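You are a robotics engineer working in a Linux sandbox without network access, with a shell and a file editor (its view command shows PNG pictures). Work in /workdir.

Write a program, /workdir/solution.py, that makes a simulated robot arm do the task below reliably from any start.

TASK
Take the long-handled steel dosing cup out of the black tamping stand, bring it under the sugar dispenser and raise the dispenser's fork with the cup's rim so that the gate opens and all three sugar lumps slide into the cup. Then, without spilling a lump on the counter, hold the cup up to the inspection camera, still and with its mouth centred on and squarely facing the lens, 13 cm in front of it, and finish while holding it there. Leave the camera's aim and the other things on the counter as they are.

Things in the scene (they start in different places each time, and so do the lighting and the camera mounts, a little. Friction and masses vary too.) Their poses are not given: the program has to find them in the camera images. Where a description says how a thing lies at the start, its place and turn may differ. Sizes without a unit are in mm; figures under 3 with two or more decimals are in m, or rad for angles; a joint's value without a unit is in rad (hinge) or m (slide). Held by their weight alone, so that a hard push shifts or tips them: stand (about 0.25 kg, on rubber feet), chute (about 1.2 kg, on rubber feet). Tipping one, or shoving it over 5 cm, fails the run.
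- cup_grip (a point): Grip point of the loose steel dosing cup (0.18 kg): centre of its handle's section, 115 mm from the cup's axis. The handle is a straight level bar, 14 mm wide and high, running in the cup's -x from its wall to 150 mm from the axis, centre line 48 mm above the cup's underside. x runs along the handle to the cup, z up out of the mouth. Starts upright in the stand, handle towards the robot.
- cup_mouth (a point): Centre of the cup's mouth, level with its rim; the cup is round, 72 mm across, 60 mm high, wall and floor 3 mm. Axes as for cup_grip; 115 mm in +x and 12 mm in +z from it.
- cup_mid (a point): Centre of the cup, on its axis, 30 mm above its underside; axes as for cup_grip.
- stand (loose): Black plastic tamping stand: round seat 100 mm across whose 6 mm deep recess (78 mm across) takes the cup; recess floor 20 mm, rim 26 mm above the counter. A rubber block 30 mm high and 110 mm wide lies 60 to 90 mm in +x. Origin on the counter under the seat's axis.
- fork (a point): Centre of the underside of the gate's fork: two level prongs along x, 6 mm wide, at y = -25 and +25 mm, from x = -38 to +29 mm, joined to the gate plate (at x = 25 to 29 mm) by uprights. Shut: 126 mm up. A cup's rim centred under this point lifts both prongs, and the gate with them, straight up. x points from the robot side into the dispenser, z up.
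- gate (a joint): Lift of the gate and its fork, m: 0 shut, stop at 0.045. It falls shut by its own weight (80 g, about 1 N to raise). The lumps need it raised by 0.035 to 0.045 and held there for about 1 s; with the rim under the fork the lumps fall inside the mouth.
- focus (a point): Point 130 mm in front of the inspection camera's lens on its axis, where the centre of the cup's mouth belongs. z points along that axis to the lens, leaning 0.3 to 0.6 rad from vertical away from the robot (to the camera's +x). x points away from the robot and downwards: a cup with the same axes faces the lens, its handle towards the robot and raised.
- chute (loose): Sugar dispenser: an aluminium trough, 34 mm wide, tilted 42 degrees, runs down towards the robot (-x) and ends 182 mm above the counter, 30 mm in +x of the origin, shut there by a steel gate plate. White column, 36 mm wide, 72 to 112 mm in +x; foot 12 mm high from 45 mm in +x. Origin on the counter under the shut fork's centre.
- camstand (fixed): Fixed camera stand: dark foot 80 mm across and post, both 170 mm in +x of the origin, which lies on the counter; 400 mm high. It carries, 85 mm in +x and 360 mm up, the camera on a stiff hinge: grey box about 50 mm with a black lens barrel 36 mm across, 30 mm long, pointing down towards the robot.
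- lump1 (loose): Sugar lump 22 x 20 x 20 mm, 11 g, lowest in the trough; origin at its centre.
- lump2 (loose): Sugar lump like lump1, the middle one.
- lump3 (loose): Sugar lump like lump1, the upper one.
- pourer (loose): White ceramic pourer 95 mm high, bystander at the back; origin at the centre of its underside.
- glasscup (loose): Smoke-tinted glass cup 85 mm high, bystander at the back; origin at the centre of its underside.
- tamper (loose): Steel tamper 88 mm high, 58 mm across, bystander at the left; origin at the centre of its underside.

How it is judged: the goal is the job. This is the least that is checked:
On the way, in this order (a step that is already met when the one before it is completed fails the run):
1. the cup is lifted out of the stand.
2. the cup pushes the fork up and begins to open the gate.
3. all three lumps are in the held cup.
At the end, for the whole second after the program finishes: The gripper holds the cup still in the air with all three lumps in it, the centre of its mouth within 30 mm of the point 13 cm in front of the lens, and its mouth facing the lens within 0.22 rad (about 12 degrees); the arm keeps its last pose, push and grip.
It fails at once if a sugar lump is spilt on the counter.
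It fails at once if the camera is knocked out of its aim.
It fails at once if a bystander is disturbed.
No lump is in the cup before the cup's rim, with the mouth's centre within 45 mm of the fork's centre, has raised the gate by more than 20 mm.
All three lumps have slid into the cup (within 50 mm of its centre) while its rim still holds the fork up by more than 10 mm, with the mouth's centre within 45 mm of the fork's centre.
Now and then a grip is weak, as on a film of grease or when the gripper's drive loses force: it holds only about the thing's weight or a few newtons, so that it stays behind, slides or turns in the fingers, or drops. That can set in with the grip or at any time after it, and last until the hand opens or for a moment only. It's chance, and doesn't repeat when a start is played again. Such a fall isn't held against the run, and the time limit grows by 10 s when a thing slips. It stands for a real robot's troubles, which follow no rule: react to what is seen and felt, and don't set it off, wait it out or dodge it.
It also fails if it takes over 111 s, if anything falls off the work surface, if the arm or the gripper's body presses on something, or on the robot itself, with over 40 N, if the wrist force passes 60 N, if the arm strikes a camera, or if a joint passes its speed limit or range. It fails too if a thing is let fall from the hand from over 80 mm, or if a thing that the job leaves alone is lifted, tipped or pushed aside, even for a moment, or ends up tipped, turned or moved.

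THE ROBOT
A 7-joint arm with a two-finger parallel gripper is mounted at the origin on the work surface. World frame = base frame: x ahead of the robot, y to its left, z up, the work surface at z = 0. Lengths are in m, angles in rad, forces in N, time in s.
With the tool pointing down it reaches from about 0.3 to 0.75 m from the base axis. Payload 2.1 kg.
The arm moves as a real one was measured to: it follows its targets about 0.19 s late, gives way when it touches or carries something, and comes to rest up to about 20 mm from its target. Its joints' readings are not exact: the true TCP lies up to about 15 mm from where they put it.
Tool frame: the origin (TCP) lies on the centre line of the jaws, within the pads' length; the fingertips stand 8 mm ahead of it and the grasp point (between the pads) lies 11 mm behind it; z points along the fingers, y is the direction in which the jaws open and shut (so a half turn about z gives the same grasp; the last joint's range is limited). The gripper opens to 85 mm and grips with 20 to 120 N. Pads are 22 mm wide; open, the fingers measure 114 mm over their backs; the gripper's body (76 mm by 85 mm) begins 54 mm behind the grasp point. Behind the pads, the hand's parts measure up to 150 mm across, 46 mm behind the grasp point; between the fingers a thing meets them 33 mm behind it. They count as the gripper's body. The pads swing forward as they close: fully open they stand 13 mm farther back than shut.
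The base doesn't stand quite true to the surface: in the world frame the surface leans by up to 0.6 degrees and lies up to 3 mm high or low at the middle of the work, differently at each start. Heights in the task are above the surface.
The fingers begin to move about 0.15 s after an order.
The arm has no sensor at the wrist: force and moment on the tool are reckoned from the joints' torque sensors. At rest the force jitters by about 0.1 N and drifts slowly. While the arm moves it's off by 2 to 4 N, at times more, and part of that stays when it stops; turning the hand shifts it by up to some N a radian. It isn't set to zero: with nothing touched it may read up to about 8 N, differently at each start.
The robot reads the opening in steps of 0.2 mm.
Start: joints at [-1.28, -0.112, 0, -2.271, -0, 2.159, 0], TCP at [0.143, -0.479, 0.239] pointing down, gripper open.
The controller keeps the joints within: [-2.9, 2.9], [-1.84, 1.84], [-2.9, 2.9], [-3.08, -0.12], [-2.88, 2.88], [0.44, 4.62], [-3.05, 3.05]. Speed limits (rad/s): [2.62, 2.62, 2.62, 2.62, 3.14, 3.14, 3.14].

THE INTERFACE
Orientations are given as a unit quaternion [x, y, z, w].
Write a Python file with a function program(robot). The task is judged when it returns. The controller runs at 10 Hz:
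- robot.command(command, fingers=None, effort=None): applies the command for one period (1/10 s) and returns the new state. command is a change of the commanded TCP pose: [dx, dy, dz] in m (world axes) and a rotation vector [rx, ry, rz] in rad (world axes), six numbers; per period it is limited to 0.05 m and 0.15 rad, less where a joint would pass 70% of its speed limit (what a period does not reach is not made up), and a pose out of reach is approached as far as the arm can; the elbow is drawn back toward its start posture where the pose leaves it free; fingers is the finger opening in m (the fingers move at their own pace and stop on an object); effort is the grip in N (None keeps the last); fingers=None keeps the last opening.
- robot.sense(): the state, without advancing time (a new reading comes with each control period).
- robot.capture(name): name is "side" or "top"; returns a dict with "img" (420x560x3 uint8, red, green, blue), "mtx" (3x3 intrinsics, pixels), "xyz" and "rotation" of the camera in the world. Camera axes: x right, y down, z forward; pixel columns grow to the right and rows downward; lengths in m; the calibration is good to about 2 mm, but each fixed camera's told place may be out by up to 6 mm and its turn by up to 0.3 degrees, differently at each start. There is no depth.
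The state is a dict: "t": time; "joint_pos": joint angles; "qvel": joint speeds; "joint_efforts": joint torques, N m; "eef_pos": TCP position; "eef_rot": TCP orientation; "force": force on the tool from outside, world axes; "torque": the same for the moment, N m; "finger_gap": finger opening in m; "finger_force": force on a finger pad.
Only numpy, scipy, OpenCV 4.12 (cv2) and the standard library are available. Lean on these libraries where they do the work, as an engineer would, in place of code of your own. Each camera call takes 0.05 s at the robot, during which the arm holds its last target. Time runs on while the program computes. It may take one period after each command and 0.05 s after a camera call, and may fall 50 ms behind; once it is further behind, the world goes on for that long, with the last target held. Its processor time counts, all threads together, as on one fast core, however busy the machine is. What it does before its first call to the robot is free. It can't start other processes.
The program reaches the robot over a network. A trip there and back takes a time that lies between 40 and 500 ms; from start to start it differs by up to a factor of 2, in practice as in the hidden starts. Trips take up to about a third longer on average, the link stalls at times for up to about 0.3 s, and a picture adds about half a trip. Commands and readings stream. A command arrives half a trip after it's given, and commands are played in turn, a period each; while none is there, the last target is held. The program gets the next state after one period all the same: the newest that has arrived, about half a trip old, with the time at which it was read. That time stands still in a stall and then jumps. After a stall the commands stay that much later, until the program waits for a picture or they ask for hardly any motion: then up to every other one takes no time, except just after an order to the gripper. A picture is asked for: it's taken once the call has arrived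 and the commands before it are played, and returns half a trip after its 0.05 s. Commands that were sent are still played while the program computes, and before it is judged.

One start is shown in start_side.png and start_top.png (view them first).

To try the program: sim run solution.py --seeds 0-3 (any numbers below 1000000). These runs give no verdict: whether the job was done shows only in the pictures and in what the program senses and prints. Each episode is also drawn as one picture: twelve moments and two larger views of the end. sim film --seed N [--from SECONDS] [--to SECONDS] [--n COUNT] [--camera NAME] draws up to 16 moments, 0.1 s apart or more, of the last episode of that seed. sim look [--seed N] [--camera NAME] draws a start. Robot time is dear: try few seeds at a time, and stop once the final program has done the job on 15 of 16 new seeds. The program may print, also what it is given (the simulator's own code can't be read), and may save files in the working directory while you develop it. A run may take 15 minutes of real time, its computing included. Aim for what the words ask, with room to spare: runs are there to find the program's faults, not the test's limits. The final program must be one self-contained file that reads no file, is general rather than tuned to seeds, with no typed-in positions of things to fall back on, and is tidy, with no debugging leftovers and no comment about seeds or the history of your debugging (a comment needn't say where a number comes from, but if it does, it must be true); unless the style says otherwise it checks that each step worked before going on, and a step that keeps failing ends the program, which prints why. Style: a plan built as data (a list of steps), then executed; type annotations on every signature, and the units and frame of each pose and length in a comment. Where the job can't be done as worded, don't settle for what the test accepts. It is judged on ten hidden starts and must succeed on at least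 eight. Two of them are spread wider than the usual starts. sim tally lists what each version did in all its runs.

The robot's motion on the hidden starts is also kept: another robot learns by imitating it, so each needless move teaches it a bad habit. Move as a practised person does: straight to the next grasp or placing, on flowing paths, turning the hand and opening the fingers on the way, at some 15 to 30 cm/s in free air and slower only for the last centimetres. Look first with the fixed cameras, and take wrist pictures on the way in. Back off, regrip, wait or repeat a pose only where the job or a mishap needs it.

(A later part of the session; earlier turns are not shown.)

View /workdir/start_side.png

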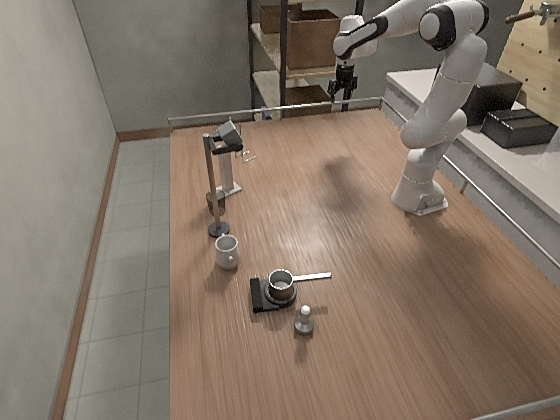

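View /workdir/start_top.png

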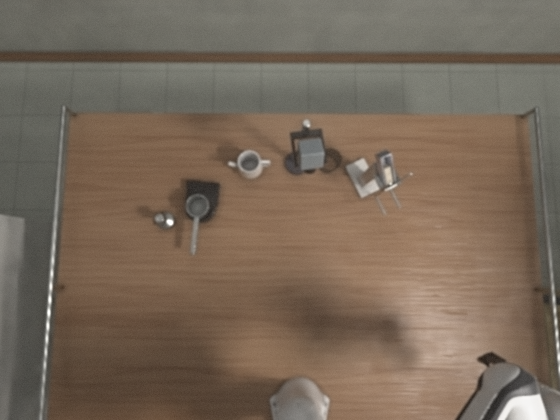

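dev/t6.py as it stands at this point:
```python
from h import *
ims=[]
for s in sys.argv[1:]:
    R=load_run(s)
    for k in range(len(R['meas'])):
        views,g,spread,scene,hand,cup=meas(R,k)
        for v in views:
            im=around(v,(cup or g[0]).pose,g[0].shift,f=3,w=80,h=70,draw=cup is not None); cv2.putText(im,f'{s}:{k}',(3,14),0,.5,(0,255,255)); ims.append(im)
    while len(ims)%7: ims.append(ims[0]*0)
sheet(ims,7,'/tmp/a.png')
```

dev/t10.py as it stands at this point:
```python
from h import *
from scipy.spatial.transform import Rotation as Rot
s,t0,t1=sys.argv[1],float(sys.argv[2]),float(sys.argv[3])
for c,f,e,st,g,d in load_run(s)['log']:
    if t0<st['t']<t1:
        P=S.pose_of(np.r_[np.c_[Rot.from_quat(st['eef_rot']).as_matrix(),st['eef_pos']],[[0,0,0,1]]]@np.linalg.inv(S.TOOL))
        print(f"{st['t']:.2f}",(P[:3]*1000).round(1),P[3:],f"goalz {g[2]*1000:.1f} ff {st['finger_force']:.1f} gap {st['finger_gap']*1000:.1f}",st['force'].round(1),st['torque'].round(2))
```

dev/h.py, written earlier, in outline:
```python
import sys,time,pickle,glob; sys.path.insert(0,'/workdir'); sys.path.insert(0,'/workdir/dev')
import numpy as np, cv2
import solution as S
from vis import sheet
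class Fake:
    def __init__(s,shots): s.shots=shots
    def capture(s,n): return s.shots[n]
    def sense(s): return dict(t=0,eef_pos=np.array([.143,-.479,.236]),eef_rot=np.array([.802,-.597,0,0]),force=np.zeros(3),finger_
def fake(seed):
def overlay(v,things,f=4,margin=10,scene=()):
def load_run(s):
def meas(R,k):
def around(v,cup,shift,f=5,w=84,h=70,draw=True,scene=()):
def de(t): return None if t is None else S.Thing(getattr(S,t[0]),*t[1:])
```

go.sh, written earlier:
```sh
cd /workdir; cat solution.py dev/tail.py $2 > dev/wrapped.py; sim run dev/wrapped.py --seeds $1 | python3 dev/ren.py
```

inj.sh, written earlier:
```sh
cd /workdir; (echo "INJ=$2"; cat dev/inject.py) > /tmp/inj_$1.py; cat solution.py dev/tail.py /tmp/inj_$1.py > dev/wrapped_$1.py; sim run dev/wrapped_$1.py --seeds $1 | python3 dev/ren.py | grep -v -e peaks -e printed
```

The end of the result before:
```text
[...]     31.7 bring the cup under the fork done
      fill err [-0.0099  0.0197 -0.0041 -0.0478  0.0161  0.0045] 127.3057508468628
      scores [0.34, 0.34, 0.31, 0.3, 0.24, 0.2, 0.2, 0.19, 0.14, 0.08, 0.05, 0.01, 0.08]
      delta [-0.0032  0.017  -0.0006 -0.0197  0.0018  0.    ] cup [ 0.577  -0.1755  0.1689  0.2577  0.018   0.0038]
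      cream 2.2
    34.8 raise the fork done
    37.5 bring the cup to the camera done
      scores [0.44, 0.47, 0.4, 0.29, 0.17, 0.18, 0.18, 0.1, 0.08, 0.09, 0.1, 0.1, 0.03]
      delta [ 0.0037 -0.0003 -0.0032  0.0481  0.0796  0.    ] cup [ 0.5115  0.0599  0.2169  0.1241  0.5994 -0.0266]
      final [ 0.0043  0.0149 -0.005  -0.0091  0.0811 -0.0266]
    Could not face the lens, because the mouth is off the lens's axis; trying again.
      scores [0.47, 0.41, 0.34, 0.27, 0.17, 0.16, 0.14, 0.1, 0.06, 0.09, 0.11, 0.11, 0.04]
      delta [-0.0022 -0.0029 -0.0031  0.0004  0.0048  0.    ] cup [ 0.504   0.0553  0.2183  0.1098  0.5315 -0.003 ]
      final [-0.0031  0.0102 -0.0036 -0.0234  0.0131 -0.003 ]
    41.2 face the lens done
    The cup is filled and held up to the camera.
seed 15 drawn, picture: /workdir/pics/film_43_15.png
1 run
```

```bash
cd /workdir; python3 dev/t6.py 14 15; python3 dev/t10.py 14 11 19 | cut -c1-120 | awk 'NR%2'; python3 - <<'E'
import sys; sys.path.insert(0,'dev')
from h import *
S.LOG=lambda *a:None
ims=[]
for s,k in ((6,1),(13,6),(15,2)):
    R=load_run(s); j=S.Job(Fake({n:c for n,c,_,_ in R['shots'][:2]})); j.survey()
    views=meas(R,k)[0]; im=views[0].rgb[...,::-1].copy(); im[S.grown(j.bystanders,3)]//=2; ims.append(im)
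sheet(ims,3,'/tmp/b.png')
E
```

View /tmp/a.png

View /tmp/b.png

View /workdir/pics/film_43_15.png

```text
11.07 [ 469.9 -321.7  150. ] [ 0.135 -0.395 -0.013] goalz 166.5 ff 125.7 gap 11.7 [ 3.6  1.5 -2.8] [-0.18  0.94 -0.36]
11.27 [ 469.  -320.3  160.5] [ 0.14  -0.401 -0.013] goalz 166.8 ff 128.9 gap 11.7 [ 3.6  1.7 -4.6] [-0.37  1.26 -0.46]
11.47 [ 467.7 -318.7  163.9] [ 0.141 -0.402 -0.013] goalz 166.8 ff 128.9 gap 11.7 [ 3.9  1.6 -5.8] [-0.42  1.42 -0.47]
11.67 [ 466.6 -317.9  163.4] [ 0.138 -0.4   -0.01 ] goalz 166.8 ff 11.8 gap 13.9 [ 3.6  1.3 -3.2] [-0.16  1.04 -0.37]
11.87 [ 467.9 -317.6  167.1] [ 0.134 -0.404 -0.012] goalz 166.8 ff 5.8 gap 13.9 [ 3.5  2.2 -4.7] [-0.35  0.9  -0.34]
13.22 [ 466.5 -317.5  167.7] [ 0.131 -0.401 -0.01 ] goalz 166.8 ff 5.4 gap 13.9 [ 3.3  2.3 -3. ] [-0.21  0.8  -0.42]
13.43 [ 466.5 -317.5  167.7] [ 0.131 -0.401 -0.01 ] goalz 163.0 ff 5.4 gap 13.9 [ 3.3  2.4 -3. ] [-0.19  0.79 -0.42]
13.62 [ 466.4 -317.5  167.6] [ 0.131 -0.401 -0.01 ] goalz 148.7 ff 5.4 gap 13.9 [ 3.3  2.3 -2.6] [-0.21  0.78 -0.43]
13.82 [ 465.3 -316.7  163. ] [ 0.13  -0.395 -0.005] goalz 127.0 ff 5.4 gap 13.9 [ 2.8  2.  -3. ] [-0.21  0.73 -0.35]
14.03 [ 463.7 -316.3  155.3] [ 0.134 -0.382  0.001] goalz 106.6 ff 7.3 gap 13.9 [4.4 2.7 7.8] [ 0.39 -0.05 -0.35]
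14.22 [ 463.8 -316.1  154.9] [ 0.136 -0.376 -0.002] goalz 90.3 ff 9.5 gap 13.9 [ 3.6  5.  17.4] [ 0.84 -1.13 -0.29]
14.43 [ 464.7 -316.7  154.6] [ 0.136 -0.375 -0.008] goalz 76.6 ff 17.2 gap 14.1 [ 2.7  6.3 26.8] [ 1.63 -1.43 -0.12]
14.62 [ 466.5 -317.3  154.3] [ 0.139 -0.377 -0.016] goalz 116.7 ff 25.9 gap 14.1 [ 0.8  6.8 34.9] [ 2.19 -1.76  0.13]
15.99 [ 467.9 -318.2  154.8] [ 0.13  -0.376 -0.02 ] goalz 116.7 ff 28.4 gap 14.1 [ 1.2  6.1 24.1] [ 2.21 -0.84  0.17]
16.19 [ 467.9 -318.2  154.8] [ 0.13  -0.376 -0.02 ] goalz 114.6 ff 28.4 gap 14.1 [ 1.2  6.1 24.2] [ 2.22 -0.82  0.15]
16.39 [ 468.  -318.1  154.8] [ 0.13  -0.376 -0.02 ] goalz 106.5 ff 27.6 gap 14.1 [ 1.2  5.8 22. ] [ 2.06 -0.65  0.13]
16.59 [ 467.4 -318.7  154.7] [ 0.128 -0.377 -0.02 ] goalz 93.5 ff 29.9 gap 14.1 [ 1.3  7.2 25.1] [ 2.41 -1.02  0.19]
16.79 [ 465.2 -319.3  154.5] [ 0.124 -0.376 -0.018] goalz 79.8 ff 28.7 gap 14.1 [ 2.2  7.8 30.1] [ 2.42 -1.91  0.14]
16.99 [ 464.3 -319.4  154.3] [ 0.119 -0.377 -0.016] goalz 69.1 ff 27.7 gap 14.1 [ 4.   6.8 34.6] [ 2.42 -2.51  0.06]
17.19 [ 464.6 -320.   154.2] [ 0.116 -0.386 -0.017] goalz 64.8 ff 31.0 gap 14.1 [ 2.   8.3 40.2] [ 2.7  -2.65  0.22]
17.39 [ 465.7 -321.   154. ] [ 0.114 -0.395 -0.02 ] goalz 63.9 ff 37.7 gap 14.1 [ 0.5 10.  49.4] [ 3.32 -3.05  0.37]
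17.59 [ 466.3 -321.5  153.8] [ 0.114 -0.397 -0.023] goalz 59.7 ff 41.7 gap 14.1 [-0.3 11.3 56.1] [ 3.95 -3.46  0.53]
17.79 [ 467.4 -321.7  153.9] [ 0.112 -0.403 -0.024] goalz 53.9 ff 41.3 gap 14.1 [-1.5 10.2 48.9] [ 3.37 -2.88  0.51]
17.99 [ 467.2 -322.2  153.9] [ 0.11  -0.409 -0.024] goalz 51.8 ff 43.0 gap 14.1 [-2.3 11.  52.7] [ 3.73 -3.05  0.64]
18.18 [ 467.1 -322.6  153.8] [ 0.107 -0.415 -0.024] goalz 51.8 ff 44.4 gap 14.1 [-1.9 10.7 54.9] [ 4.03 -3.21  0.69]
```

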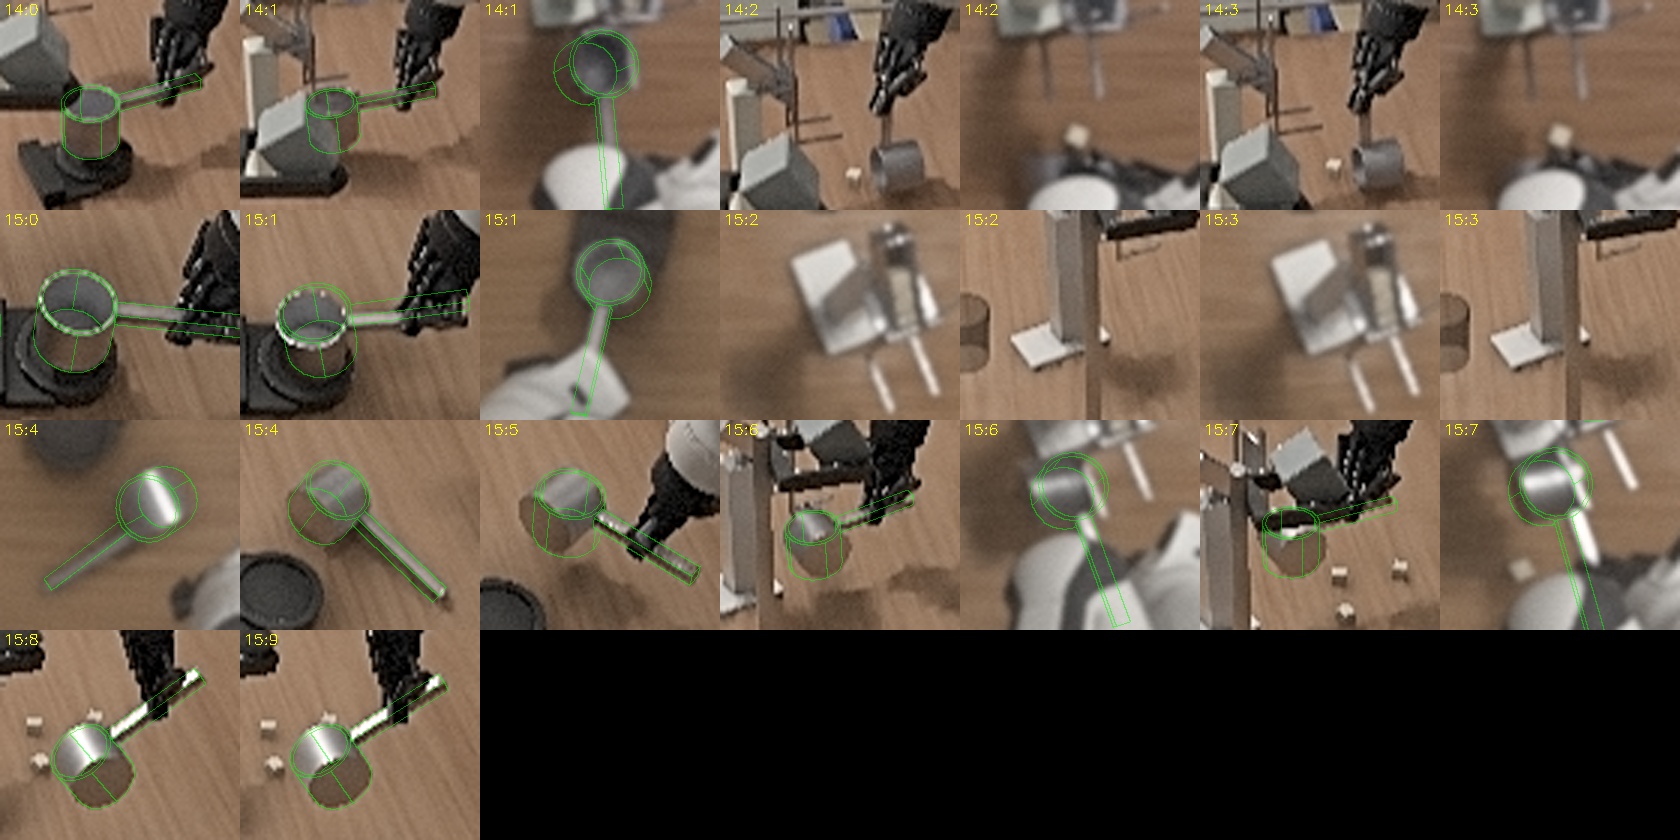

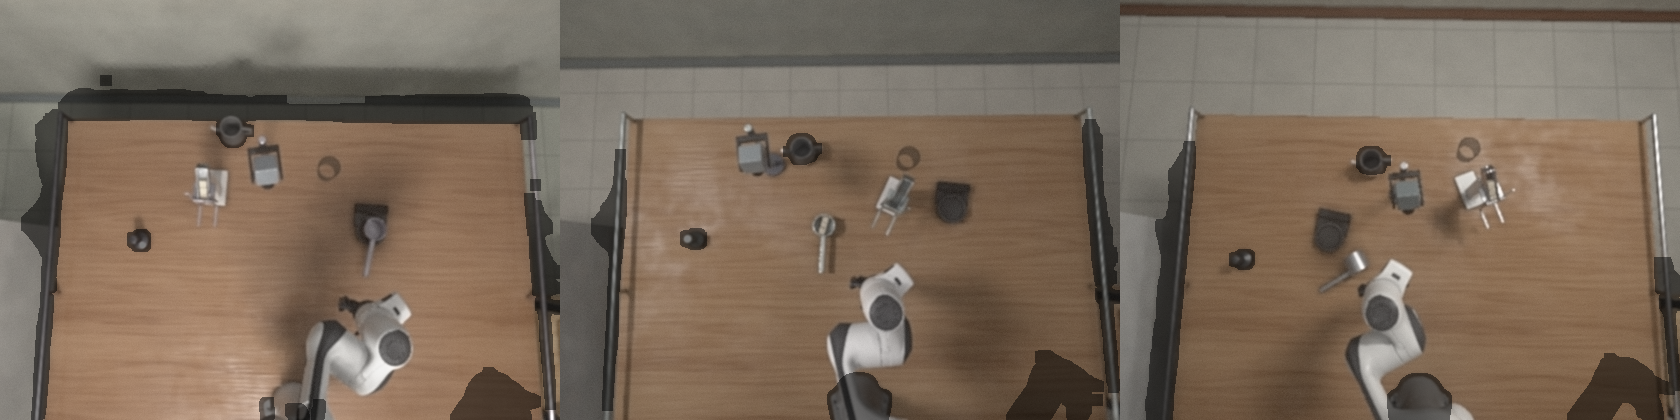

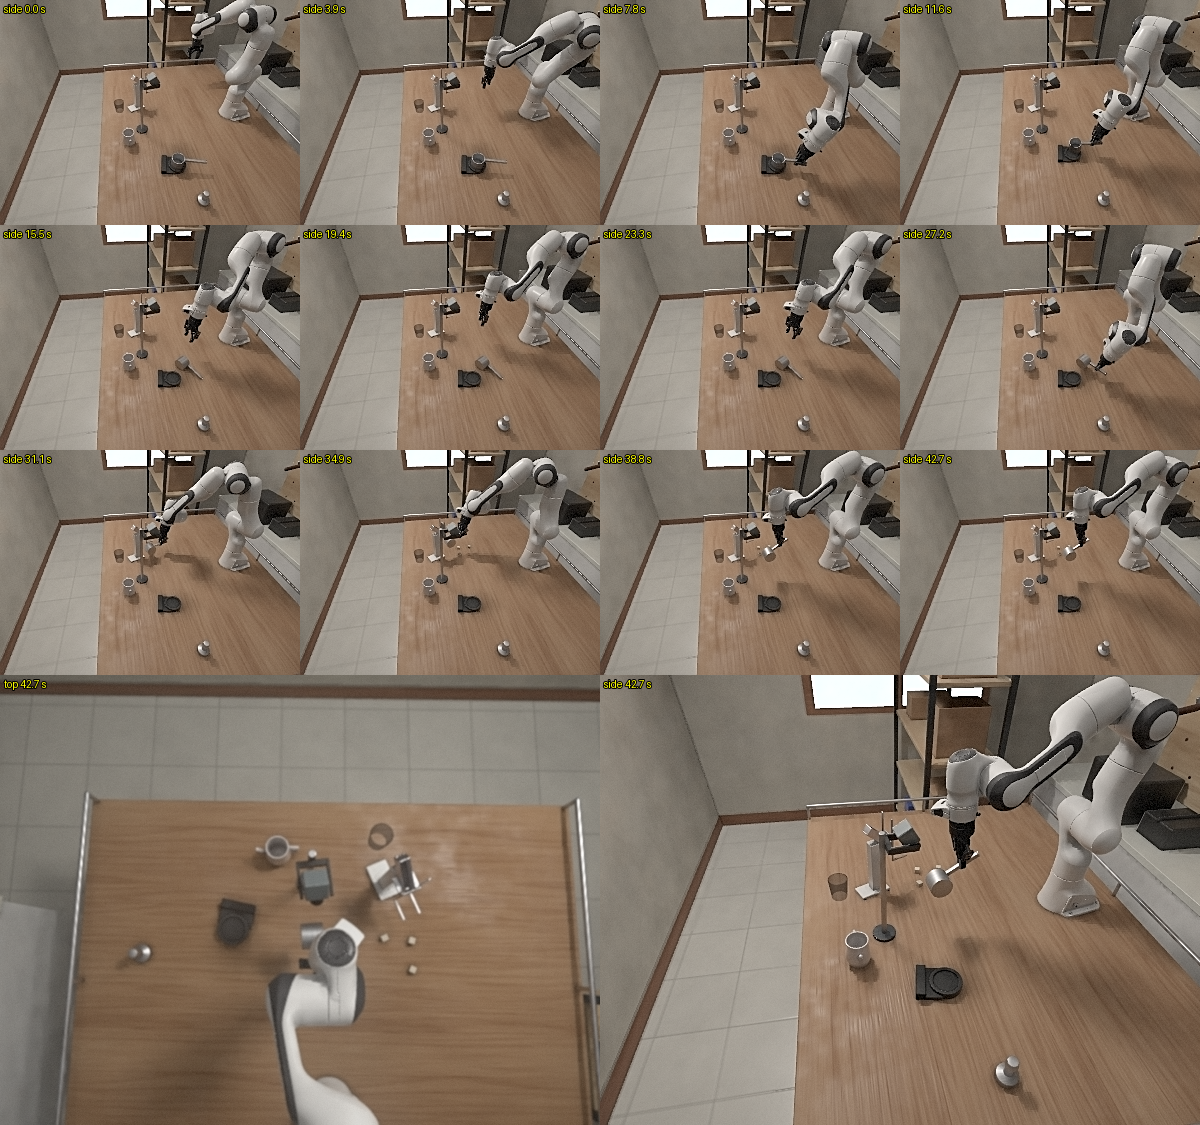

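```bash
cd /workdir && wc -l solution.py && sed -n 1,520p solution.py
```

```bash
cd /workdir && sed -n 520,1100p solution.py
```

```bash
cd /workdir && cat dev/h.py dev/ed.py dev/tail.py dev/go.sh dev/inj.sh; ls dev data; sim tally
```

```text
1011 solution.py
"""Fill the dosing cup at the sugar dispenser and hold it up to the inspection camera.

Things are found by matching simple solid models to the pictures of the two fixed cameras.
The held cup is measured the same way, which cancels the arm's and the cameras' own errors.

Unless a comment says otherwise, lengths are in m, angles in rad, and frames are the world's.
A pose is [x, y, z, yaw, pitch, roll] (turns about z, then y, then x); a frame is its 4x4 matrix.
The cup's frame is that of cup_mouth. The hand's frame has its origin at the grasp point, x ahead
and z up along the hand, so that it is level when the fingers point straight down.
"""
from __future__ import annotations

from collections import Counter, deque
from contextlib import suppress
from dataclasses import dataclass, field, replace
from functools import cached_property, reduce
from itertools import product
from operator import itemgetter
from typing import Any, Callable, Sequence

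import cv2
import numpy as np
from scipy.ndimage import map_coordinates, uniform_filter1d
from scipy.spatial import cKDTree
from scipy.spatial.transform import Rotation

cv2.setNumThreads(1)

Array = np.ndarray
Span = tuple[float, float]

CUP_HEIGHT = 0.060                  # m
HOLD = (-0.094, 0.0, -0.012)        # where the handle is held, m, cup frame
FAR_EDGE = (0.036, 0.0, -0.060)     # edge of the underside opposite the handle, m, cup frame
SHALLOW = 0.005                     # m from the grasp point to the handle, towards the fingertips
LEAN = (0.12, 0.30)                 # rad that the hand leans back from the cup's axis: least, most

SEATED = 0.080                      # m from the counter to the cup's mouth, in the stand
CARRIED = 0.106                     # the same on the way: above the stand and below the fork
FORK_SHUT = 0.126                   # m from the counter to the fork
GATE_OPEN, GATE_STOP = 0.040, 0.045     # m of lift
DIP = 0.009                         # m that the cup was seen to give under the gate and the lumps
GATE_PASSES = 0.032                 # m of lift at which the lumps were seen to get through
RIM_TO_FORK = 0.024                 # m along the fork from the mouth's centre to where they touch
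HINGE = (0.085, 0.0, 0.360)         # the camera's hinge, m, camstand frame
FOCUS_RANGE = 0.159                 # m from the hinge along the lens axis: barrel plus 13 cm

PERIOD = 0.1                        # s
FAST, CAREFUL, SLOW = 0.27, 0.12, 0.07      # m/s: free air, near things, last centimetres
TURN_RATE = 0.8                     # rad/s
OPENING = 0.060                     # m between the pads around the handle
LOOSE = 0.0137                      # m between the pads that lets the handle turn in them
HANDLE_GAP = (0.009, 0.021)         # m between the pads with the handle in them
EFFORT = 120.0                      # N of grip, as the cup twists the pads hard
WEAK_GRIP = 50.0                    # N on a pad, below which the grip is not trusted
BUMP_FORCE = 22.0                   # N of change in the force on the tool that stops a move
MAX_SLIDE = 0.022                   # m that the handle may be from where it is expected
MAX_FAILURES = 4                    # of any one step


class Mishap(Exception):
    """A step did not work."""


class Slip(Mishap):
    """The hold on the cup can't be trusted, so the cup has to be taken anew."""


class Dropped(Slip):
    """The cup is no longer in the hand."""


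# ---------------------------------------------------------------------------------- geometry

def frame(xyz: Sequence[float] = (0, 0, 0), yaw: float = 0.0, pitch: float = 0.0,
          roll: float = 0.0) -> Array:
    matrix = np.eye(4)
    matrix[:3, :3] = reduce(np.matmul, (cv2.Rodrigues(np.array(turn, float))[0] for turn in
                                        ((0, 0, yaw), (0, pitch, 0), (roll, 0, 0))))
    matrix[:3, 3] = xyz
    return matrix


def frame_of(pose: Array) -> Array:
    return frame(pose[:3], *pose[3:])


def pose_of(matrix: Array) -> Array:
    return np.r_[matrix[:3, 3], Rotation.from_matrix(matrix[:3, :3]).as_euler("ZYX")]


def transform(matrix: Array, points: Array) -> Array:
    return points @ matrix[:3, :3].T + matrix[:3, 3]


def raised(pose: Array, height: float) -> Array:
    """The pose moved up by height, m."""
    return pose + [0, 0, height, 0, 0, 0]


# ------------------------------------------------------------------------------------ models
# Model sizes are in mm, in each thing's own frame. Those the task does not give were measured
# in the cameras' pictures. A patch is a set of quads (n x 4 x 3) that shares one colour.

DARK, GREY, WHITE, AROUND, MIRROR = range(5)    # how a patch looks; AROUND is the background
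Patch = tuple[int, Array]


def box(look: int, x: Span, y: Span, z: Span) -> list[Patch]:
    """The faces -x, +x, -y, +y, -z, +z."""
    corners = np.array(list(product(sorted(x), sorted(y), sorted(z))), float)
    faces = [0, 1, 3, 2], [4, 6, 7, 5], [0, 4, 5, 1], [2, 3, 7, 6], [0, 2, 6, 4], [1, 5, 7, 3]
    return [(look, corners[[face]]) for face in faces]


def band(look: int, r: Span, z: Span, at: Span = (0, 0), sides: int = 20,
         patches: int = 1) -> list[Patch]:
    """The surface between two level circles; it faces outward if it rises, up if it narrows."""
    angle = np.linspace(0, 2 * np.pi, sides + 1)
    a, b = (np.c_[at[0] + radius * np.cos(angle), at[1] + radius * np.sin(angle),
                  np.full(sides + 1, height)] for radius, height in zip(r, z))
    quads = np.stack([a[:-1], a[1:], b[1:], b[:-1]], axis=1)
    return [(look, part) for part in np.split(quads, patches)]


def cylinder(wall: int, lid: int, r: float, z: Span, at: Span = (0, 0),
             sides: int = 16) -> list[Patch]:
    return band(wall, (r, r), z, at, sides) + band(lid, (r, 0), (z[1], z[1]), at, sides)


class Mesh:
    """Solids that are drawn from far to near, the patches of each in the order given."""

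    def __init__(self, *solids: list[Patch]) -> None:
        patches = []
        for solid in solids:
            points = np.concatenate([quads for _, quads in solid]).reshape(-1, 3)
            centre = (points.min(0) + points.max(0)) / 2
            patches += [np.insert(quads, 4, centre, axis=1) for _, quads in solid]
        self.quads = np.concatenate(patches) / 1000     # m; four corners and the solid's centre
        self.patch = np.repeat(np.arange(len(patches)), [len(quads) for quads in patches])
        self.looks = [look for solid in solids for look, _ in solid]


def trough() -> list[Patch]:
    inside = [(look, quads[:, ::-1]) for look, quads in box(GREY, (0, 124), (-15, 15), (0, 25))]
    lumps = box(WHITE, (18, 84), (-9, 9), (0, 20))
    outside = box(GREY, (0, 126), (-17, 17), (-3, 25))
    placed = [(look, transform(TROUGH_MM, quads))
              for look, quads in inside[1:5] + lumps + outside[1:4]]
    return [(look, np.maximum(quads, (30, -np.inf, 0))) for look, quads in placed]


TROUGH_MM = frame((30, 0, 182), pitch=-np.radians(42))   # lip of the trough, chute frame, mm
CHUTE = Mesh(
    box(WHITE, (45, 164), (-35, 35), (0, 12)), box(GREY, (72, 112), (-18, 18), (12, 216)), trough(),
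    *(box(GREY, (32, 80), (18 * s, 30 * s), (211, 219)) for s in (-1, 1)),
    *(cylinder(MIRROR, GREY, 3, (168, 304), (34, 31 * s), 6) for s in (-1, 1)))
GATE = Mesh(
    box(GREY, (25, 29), (-28, 28), (184, 230)),
    *(box(MIRROR, (25, 29), (22 * s, 28 * s), (126, 184)) for s in (-1, 1)),
    *(box(GREY, (-38, 25), (22 * s, 28 * s), (126, 132)) for s in (-1, 1)))
CAMSTAND = Mesh(
    cylinder(DARK, DARK, 40, (0, 12), (170, 0)), band(MIRROR, (8.5, 8.5), (12, 300), (170, 0), 8),
    cylinder(MIRROR, WHITE, 8.5, (300, 400), (170, 0), 8),
    box(DARK, (148.5, 162), (-32, 32), (352, 369)),
    *(box(DARK, (74, 162), (32 * s, 39.5 * s), (352, 369)) for s in (-1, 1)))
CAMERA = Mesh(box(GREY, (-24, 24), (-27, 27), (2, 55)), band(DARK, (18, 18), (-28, 2)))
STAND = Mesh(box(DARK, (10, 90), (-55, 55), (1, 13)) + box(DARK, (60, 90), (-55, 55), (9, 30))
             + cylinder(DARK, DARK, 50, (1, 26)))
CUP = Mesh(
    band(GREY, (33, 0), (-57, -57)) + band(GREY, (33, 33), (0, -57), patches=4)
    + band(MIRROR, (36, 36), (-60, 0), patches=4) + band(GREY, (36, 33), (0, 0)),
    box(MIRROR, (-150, -36), (-7, 7), (-19, -5))[:5] + box(GREY, (-150, -36), (-7, 7), (-19, -5))[5:])
HAND = Mesh(box(MIRROR, (-22, 20), (-30, 30), (-22, 45)),
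            cylinder(MIRROR, MIRROR, 45, (45, 155), sides=8),
            box(MIRROR, (10, 75), (-75, -10), (155, 210)),
            cylinder(MIRROR, MIRROR, 58, (155, 350), sides=8))


@dataclass(frozen=True)
class Thing:
    """A model at a place."""
    mesh: Mesh
    pose: Array                 # world frame, m and rad
    joint: float = 0.0          # the camera's tilt, rad, or the gate's lift, m
    shift: Array = field(default_factory=lambda: np.zeros(2))   # side camera's error here, px

    def parts(self) -> list[tuple[Mesh, Array]]:
        """Each rigid part with its frame."""
        base = frame_of(self.pose)
        if self.mesh is CAMSTAND:
            return [(CAMSTAND, base), (CAMERA, base @ frame(HINGE, pitch=self.joint))]
        if self.mesh is CHUTE:
            return [(CHUTE, base), (GATE, base @ frame((0, 0, self.joint)))]
        return [(self.mesh, base)]

    def moved(self, step: Array) -> Thing:
        """step holds the changes of pose, joint and shift. The cup turns about its hold."""
        pose = self.pose + step[:6]
        if self.mesh is CUP:
            pose[:3] += (frame_of(self.pose) - frame_of(pose))[:3, :3] @ HOLD
        return Thing(self.mesh, pose, self.joint + step[6], self.shift + step[7:])


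@dataclass(frozen=True)
class Shape:
    """The quads of some things in the world, m; patches are labelled from 1, 0 is background."""
    quads: Array
    labels: Array
    looks: Array

    @staticmethod
    def of(*things: Thing) -> Shape:
        quads, labels, looks = [np.zeros((0, 5, 3))], [np.zeros(0, int)], [AROUND]
        for mesh, matrix in (part for thing in things for part in thing.parts()):
            quads.append(transform(matrix, mesh.quads))
            labels.append(mesh.patch + len(looks))
            looks += mesh.looks
        return Shape(np.concatenate(quads), np.concatenate(labels), np.array(looks))

    def __add__(self, other: Shape) -> Shape:
        return Shape(np.r_[self.quads, other.quads],
                     np.r_[self.labels, other.labels + len(self.looks) - 1],
                     np.r_[self.looks, other.looks[1:]])


# ------------------------------------------------------------------------------------ vision

OVERSAMPLING = 3
NEAREST = 0.34      # m from the base axis; what the top camera shows nearer than that is the arm
TONE_AND_WARMTH = np.array([[1 / 3, 1 / 3, 1 / 3], [1, 0, -1]], np.float32)    # from RGB
# Greyness (0 wood, 1 colourless), its spread, brightness relative to the background, its spread
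APPEARANCE = {DARK: (0.75, 0.35, 0.55, 0.17), GREY: (0.9, 0.35, 1.15, 0.4),
              WHITE: (0.85, 0.3, 1.45, 0.3)}
# Steps of pose, joint and shift that each move a model by about half a pixel
NUDGE = np.array([0.0015, 0.0015, 0.002, 0.02, 0.02, 0.03, 0.03, 0.5, 0.5])


class View:
    """One picture with its camera. A window is [[left, top], [right, bottom]] in pixels."""

    def __init__(self, robot: Any, name: str) -> None:
        shot = robot.capture(name)
        self.is_side = name == "side"
        self.softness = 0.3 if self.is_side else 0.9        # blur of the lens, px
        self.rgb = shot["img"]
        self.colour = self.rgb.astype(np.float32) @ TONE_AND_WARMTH.T
        self.origin = np.asarray(shot["xyz"])
        self.matrix = shot["mtx"] @ Rotation.from_quat(shot["rotation"]).as_matrix().T

    @cached_property
    def evidence(self) -> Array:
        """Per pixel and look, from -1 to 1: how much better it fits than the background does."""
        small = cv2.medianBlur(cv2.resize(self.rgb, None, fx=0.25, fy=0.25), 19)
        behind = cv2.resize(small.astype(np.float32) @ TONE_AND_WARMTH.T, self.rgb.shape[1::-1])
        colour = cv2.GaussianBlur(self.colour, (0, 0), 0.7)
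        warmth, warmth_behind = (c[..., 1] / (c[..., 0] + 3) for c in (colour, behind))
        wood = float(np.percentile(warmth_behind[::8, ::8], 70))
        grey, grey_behind = (np.clip(1.15 - 1.3 * w / wood, 0, 1) for w in (warmth, warmth_behind))
        bright = np.minimum((colour[..., 0] + 3) / (behind[..., 0] + 3), 1.5)
        plain = np.exp(-((grey - grey_behind) ** 2 + (bright - 1) ** 2) / (2 * 0.22 ** 2))
        fits = [np.exp(-(((grey - g) / dg) ** 2 + ((bright - b) / db) ** 2) / 2) - plain
                for g, dg, b, db in APPEARANCE.values()]
        return cv2.merge(fits + [0.6 * (plain - 1)])

    def project(self, points: Array, shift: Array | float = 0.0) -> Array:
        """Pixels of world points; the shift, px, corrects the side camera only."""
        rays = (points - self.origin) @ self.matrix.T
        return rays[..., :2] / rays[..., 2:] + shift * self.is_side

    def locate(self, pixel: Array, height: float) -> Array:
        """The world point that a pixel shows at a height, m."""
        ray = np.linalg.solve(self.matrix, np.r_[pixel, 1])
        return self.origin + ray * (height - self.origin[2]) / ray[2]

    def window(self, shape: Shape, shift: Array, margin: int) -> Array:
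        pixels = self.project(shape.quads, shift).reshape(-1, 2)
        return np.array([pixels.min(0) - margin, pixels.max(0) + margin + 1]).astype(int)

    def draw(self, shape: Shape, shift: Array, window: Array, scale: int = 1) -> Array:
        """The label of the patch seen at each pixel of the window."""
        size = (window[1] - window[0]) * scale
        quads = (self.project(shape.quads[:, :4], shift) - window[0] + 0.5) * scale - 0.5
        a, b = quads[:, 2] - quads[:, 0], quads[:, 3] - quads[:, 1]
        facing = a[:, 0] * b[:, 1] < a[:, 1] * b[:, 0]
        shown = np.flatnonzero(facing & ((quads.max(1) > 0) & (quads.min(1) < size)).all(1))
        distance = np.linalg.norm(shape.quads[shown, 4] - self.origin, axis=1)
        order = shown[np.argsort(-distance, kind="stable")]
        image = np.zeros(size[::-1], np.uint8)
        for quad, label in zip(np.rint(quads[order] * 16).astype(np.int32),
                               shape.labels[order].tolist()):
            cv2.fillConvexPoly(image, quad, label, shift=4)
        return image


def crop(image: Array, window: Array) -> Array:
    offset = np.c_[np.eye(2), -window[0]]
    return cv2.warpAffine(image, offset, (window[1] - window[0]).tolist(),
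                          flags=cv2.INTER_NEAREST, borderMode=cv2.BORDER_REPLICATE)


def grown(mask: Array, pixels: int) -> Array:
    return cv2.dilate(mask.astype(np.uint8), np.ones((2 * pixels + 1,) * 2, np.uint8)) > 0


def peak(scores: Array) -> tuple[float, Array]:
    """The highest value of a map, and its column and row."""
    _, best, _, where = cv2.minMaxLoc(scores)
    return best, np.array(where)


def match_looks(top: View, target: Shape, scene: Shape, reach: int,
                stride: int) -> tuple[float, Array]:
    """Score (about 0.5 if clear) and offset, px, of the target's greys, where it is not hidden."""
    window = top.window(target, np.zeros(2), 3)
    labels = top.draw(target + scene, np.zeros(2), window)
    own = (labels > 0) & (labels < len(target.looks))
    used = own | (grown(own, 3) & ~grown(labels > 0, 1))
    looks = np.where(used, target.looks[labels * own], MIRROR)
    template = np.eye(MIRROR + 1, MIRROR, dtype=np.float32).take(looks, axis=0)
    image = crop(top.evidence, window + [[-reach], [reach]])
    small = [cv2.resize(a, None, fx=1 / stride, fy=1 / stride, interpolation=cv2.INTER_AREA)
             for a in (image, template)]
    best, where = peak(cv2.matchTemplate(*small, cv2.TM_CCORR))
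    return best * stride ** 2 / (np.count_nonzero(looks < AROUND) + 30), stride * where - reach


def directions(image: Array, faint: float) -> Array:
    """Edge directions as doubled-angle unit vectors, which fade below a slope of faint per px."""
    dx, dy = (np.atleast_3d(cv2.Sobel(image, cv2.CV_32F, *axis, scale=1 / 8))
              for axis in ((1, 0), (0, 1)))
    xx, yy, xy = (dx * dx).sum(2), (dy * dy).sum(2), (dx * dy).sum(2)
    return cv2.merge([xx - yy, 2 * xy]) / (xx + yy + faint ** 2)[..., None]


def match_edges(view: View, target: Shape, scene: Shape, shift: Array,
                reach: int) -> tuple[Array, float]:
    """How much of the target's outline fits at each offset within reach px, and how much is seen."""
    window = view.window(target, shift, 3)
    alone = view.draw(target, shift, window, OVERSAMPLING)
    hidden = view.draw(target + scene, shift, window, OVERSAMPLING) >= len(target.looks)
    tones = np.array([1, 2, 3, 0, 1], np.float32)[target.looks][alone]
    size = (window[1] - window[0]).tolist()
    template = directions(cv2.resize(tones, size, interpolation=cv2.INTER_AREA), 0.2)
    template[grown((hidden & (alone > 0))[1::OVERSAMPLING, 1::OVERSAMPLING], 1)] = 0
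    image = cv2.GaussianBlur(crop(view.colour, window + [[-reach], [reach]]), (0, 0), 0.6)
    scores = cv2.matchTemplate(directions(image, 0.03 * float(image[..., 0].mean())), template,
                               cv2.TM_CCORR)
    return scores, float(np.linalg.norm(template, axis=2).sum())


def search(top: View, guesses: Callable[[Array, float], list[Thing]], yaws: Array,
           scene: Sequence[Thing], count: int) -> list[tuple[float, list[Thing]]]:
    """Scored places of a group of things within reach, best first; guesses(xy, yaw) places it."""

    def attempt(xy: Array, yaw: float, known: Shape, reach: int,
                stride: int) -> tuple[float, Array, float]:
        shape = Shape.of(*guesses(xy, yaw))
        score, offset = match_looks(top, shape, known, reach, stride)
        centre = shape.quads[:, 4].mean(0)
        return score, xy + (top.locate(top.project(centre) + offset, centre[2]) - centre)[:2], yaw

    nothing, others, by_score = Shape.of(), Shape.of(*scene), itemgetter(0)
    cells = product(np.arange(0.35, 0.8, 0.14), np.arange(-0.56, 0.6, 0.14), yaws[2::4])
    rough = [attempt(np.array([x, y]), yaw, nothing, 27, 3) for x, y, yaw in cells]
    places: list[Array] = []
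    for _, xy, _ in sorted(rough, key=by_score, reverse=True):
        distinct = all(np.linalg.norm(xy - other) > 0.04 for other in places)
        if len(places) < count and distinct and np.linalg.norm(xy) > NEAREST:
            places.append(xy)
    fine = [max((attempt(xy, yaw, others, 8, 2) for yaw in yaws), key=by_score) for xy in places]
    return [(score, guesses(xy, yaw)) for score, xy, yaw in sorted(fine, key=by_score, reverse=True)]


def edges(image: Array, blur: float) -> Array:
    """Band-pass filter, which drops smooth shading and soft shadows; blur in px."""
    image = cv2.GaussianBlur(image, (0, 0), blur)
    return image - cv2.blur(image, (11, 11))


def compare(view: View, thing: Thing, scene: Shape, cover: Shape, free: Array,
            blur: float) -> tuple[Array, Array]:
    """Normal equations for the free parameters that draw the thing onto the picture.

    Each patch's colour is solved for along the way. The scene is drawn with the thing; pixels
    behind the cover are ignored.
    """
    shape = Shape.of(thing)
    window = view.window(shape, thing.shift, 7)
    width, height = window[1] - window[0]
    labels = view.draw(shape + scene, thing.shift, window, OVERSAMPLING)
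    own = ((labels > 0) & (labels < len(shape.looks)))[1::OVERSAMPLING, 1::OVERSAMPLING]
    near = grown(own, 3) & ~grown(view.draw(cover, thing.shift, window) > 0, 2)
    if near.sum() < 60:
        return np.zeros((len(free), len(free))), np.zeros(len(free))

    present = np.flatnonzero(np.bincount(labels.ravel()))
    rows, columns = np.indices(labels.shape, sparse=True)
    pixel = rows // OVERSAMPLING * width + columns // OVERSAMPLING
    cell = pixel * len(present) + np.searchsorted(present, np.arange(256))[labels]
    share = np.bincount(cell.ravel(), minlength=width * height * len(present))
    share = share.reshape(height, width, -1).astype(np.float32) / OVERSAMPLING ** 2
    softness = float(np.hypot(view.softness, blur))
    basis = edges(share, softness).reshape(height, width, -1)[near].astype(float)
    seen = edges(crop(view.colour, window), blur)[near]

    weight = np.ones(len(seen))
    for _ in range(2):
        solver = np.linalg.solve((basis.T * weight) @ basis + 0.05 * np.eye(len(present)),
                                 basis.T * weight)
        residual = seen - basis @ (solver @ seen)
        error = (residual ** 2).sum(1)
        variance = 3 * np.median(error) + 1e-3
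        weight = 1 / (1 + error / variance)
    palette = np.zeros((256, 1, 2), np.float32)
    palette[present, 0] = solver @ seen

    def picture(step: Array) -> Array:
        moved = thing.moved(step)
        drawn = view.draw(Shape.of(moved) + scene, moved.shift, window, OVERSAMPLING)
        return cv2.resize(cv2.LUT(cv2.merge([drawn, drawn]), palette), (width, height),
                          interpolation=cv2.INTER_AREA)

    slopes = np.zeros((len(seen), 2, len(free)))
    for column, index in enumerate(free):
        if index < 7 or view.is_side:
            step = np.diag(NUDGE)[index]
            change = edges(picture(step) - picture(-step), softness)[near] / (2 * NUDGE[index])
            slopes[..., column] = change - basis @ (solver @ change)
    slopes = slopes.reshape(-1, len(free))
    weighted = slopes.T * np.repeat(weight, 2) / (4 * variance)
    return weighted @ slopes, weighted @ residual.ravel()


def refine(thing: Thing, views: Sequence[View], spread: Sequence[float], blurs: Sequence[float],
           scene: Sequence[Thing] = (), cover: Sequence[Thing] = ()) -> Thing:
    """Fit a thing to the pictures, one Gauss-Newton step for each blur, px.

    spread is the uncertainty of the pose, joint and shift; a zero holds a value fixed.
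    """
    free = np.flatnonzero(spread)
    prior = 1 / np.array(spread)[free] ** 2
    others, hidden = Shape.of(*scene), Shape.of(*cover)
    total = np.zeros(len(spread))
    for blur in blurs:
        terms = [compare(view, thing.moved(total), others, hidden, free, blur) for view in views]
        step = np.linalg.solve(sum(h for h, _ in terms) + np.diag(prior),
                               sum(g for _, g in terms) - prior * total[free])
        total[free] += np.clip(1.15 * step, -4 * NUDGE[free], 4 * NUDGE[free])
    return thing.moved(total)


# --------------------------------------------------------------------------------------- arm

TOOL = frame((0, 0, -0.011), roll=np.pi)            # the tool frame in the hand's frame
LEVER = np.array([1, 1, 1, 0.15, 0.15, 0.15])       # m per unit of pose, to compare poses
MAX_DROOP = np.array([0.025, 0.025, 0.025, 0.08, 0.08, 0.08])
# How far friction and the cup's weight were seen to keep the hand off its target: outward, up; m
EMPTY_DROOP, LEVEL_DROOP = (-0.002, 0.0), (-0.002, -0.004)
RISING_DROOP, TILTED_DROOP = (0.003, -0.012), (0.0, -0.008)
Leg = tuple[Array, float]                           # hand poses to pass (n x 6), speed in m/s


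class Arm:
    """Streams hand poses and makes up for the way the arm falls short of them."""

    def __init__(self, robot: Any) -> None:
        self.robot = robot
        self.state = robot.sense()
        self.goal = self.pose                       # where the hand is meant to be
        self.sent = deque([self.goal] * 9, maxlen=9)    # the poses last commanded
        self.droop = np.zeros(6)                    # measured pose less commanded pose
        self.holding = False                        # the handle should be between the pads
        self.firm = False                           # and they should be pressing on it

    @property
    def pose(self) -> Array:
        """The hand's pose as the joints read it."""
        tool = frame(self.state["eef_pos"])
        tool[:3, :3] = Rotation.from_quat(self.state["eef_rot"]).as_matrix()
        return pose_of(tool @ np.linalg.inv(TOOL))

    def step(self, goal: Array, fingers: float | None = None, yielding: bool = False) -> None:
        """One control period. A yielding arm does not push back against what deflects it."""
        command = goal - self.droop
        before, after = frame_of(self.sent[-1]) @ TOOL, frame_of(command) @ TOOL
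        turn = Rotation.from_matrix(after[:3, :3] @ before[:3, :3].T).as_rotvec()
        last_read = self.state["t"]
        self.state = self.robot.command(np.r_[after[:3, 3] - before[:3, 3], turn], fingers,
                                        None if fingers is None else EFFORT)
        self.goal = goal
        self.sent.append(command)
        if self.state["t"] > last_read and not yielding:
            self._estimate_droop()
        self.feel_grip()

    def feel_grip(self) -> None:
        if self.holding and self.state["finger_gap"] < HANDLE_GAP[0]:
            self.holding = self.firm = False
            raise Dropped("the cup has left the fingers")
        if self.firm and self.state["finger_force"] < WEAK_GRIP:
            self.firm = False
            raise Slip("the grip has gone weak")

    def _estimate_droop(self) -> None:
        """The delay varies, so compare the reading with the nearest of the recent commands."""
        recent = np.array(self.sent)[:-3]
        track = np.linspace(recent[:-1], recent[1:], 12).reshape(-1, 6)
        misses = self.pose - track
        miss = misses[np.linalg.norm((misses - self.droop) * LEVER, axis=1).argmin()]
        speed = np.linalg.norm((recent[-1] - recent[0]) * LEVER) / (PERIOD * (len(recent) - 1))
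        gain = 0.35 * np.exp(-(speed / 0.08) ** 2)
        self.droop = np.clip(self.droop + gain * (miss - self.droop), -MAX_DROOP, MAX_DROOP)

    def move(self, *legs: Leg, droop: Span | None = None, fingers: float | None = None) -> None:
        """Pass through the legs' poses in one flowing motion, starting from the droop expected."""
        if droop is not None:
            outward = legs[-1][0].reshape(-1, 6)[-1, :2]
            self.droop = np.r_[droop[0] * outward / np.linalg.norm(outward), droop[1], 0, 0, 0]
```

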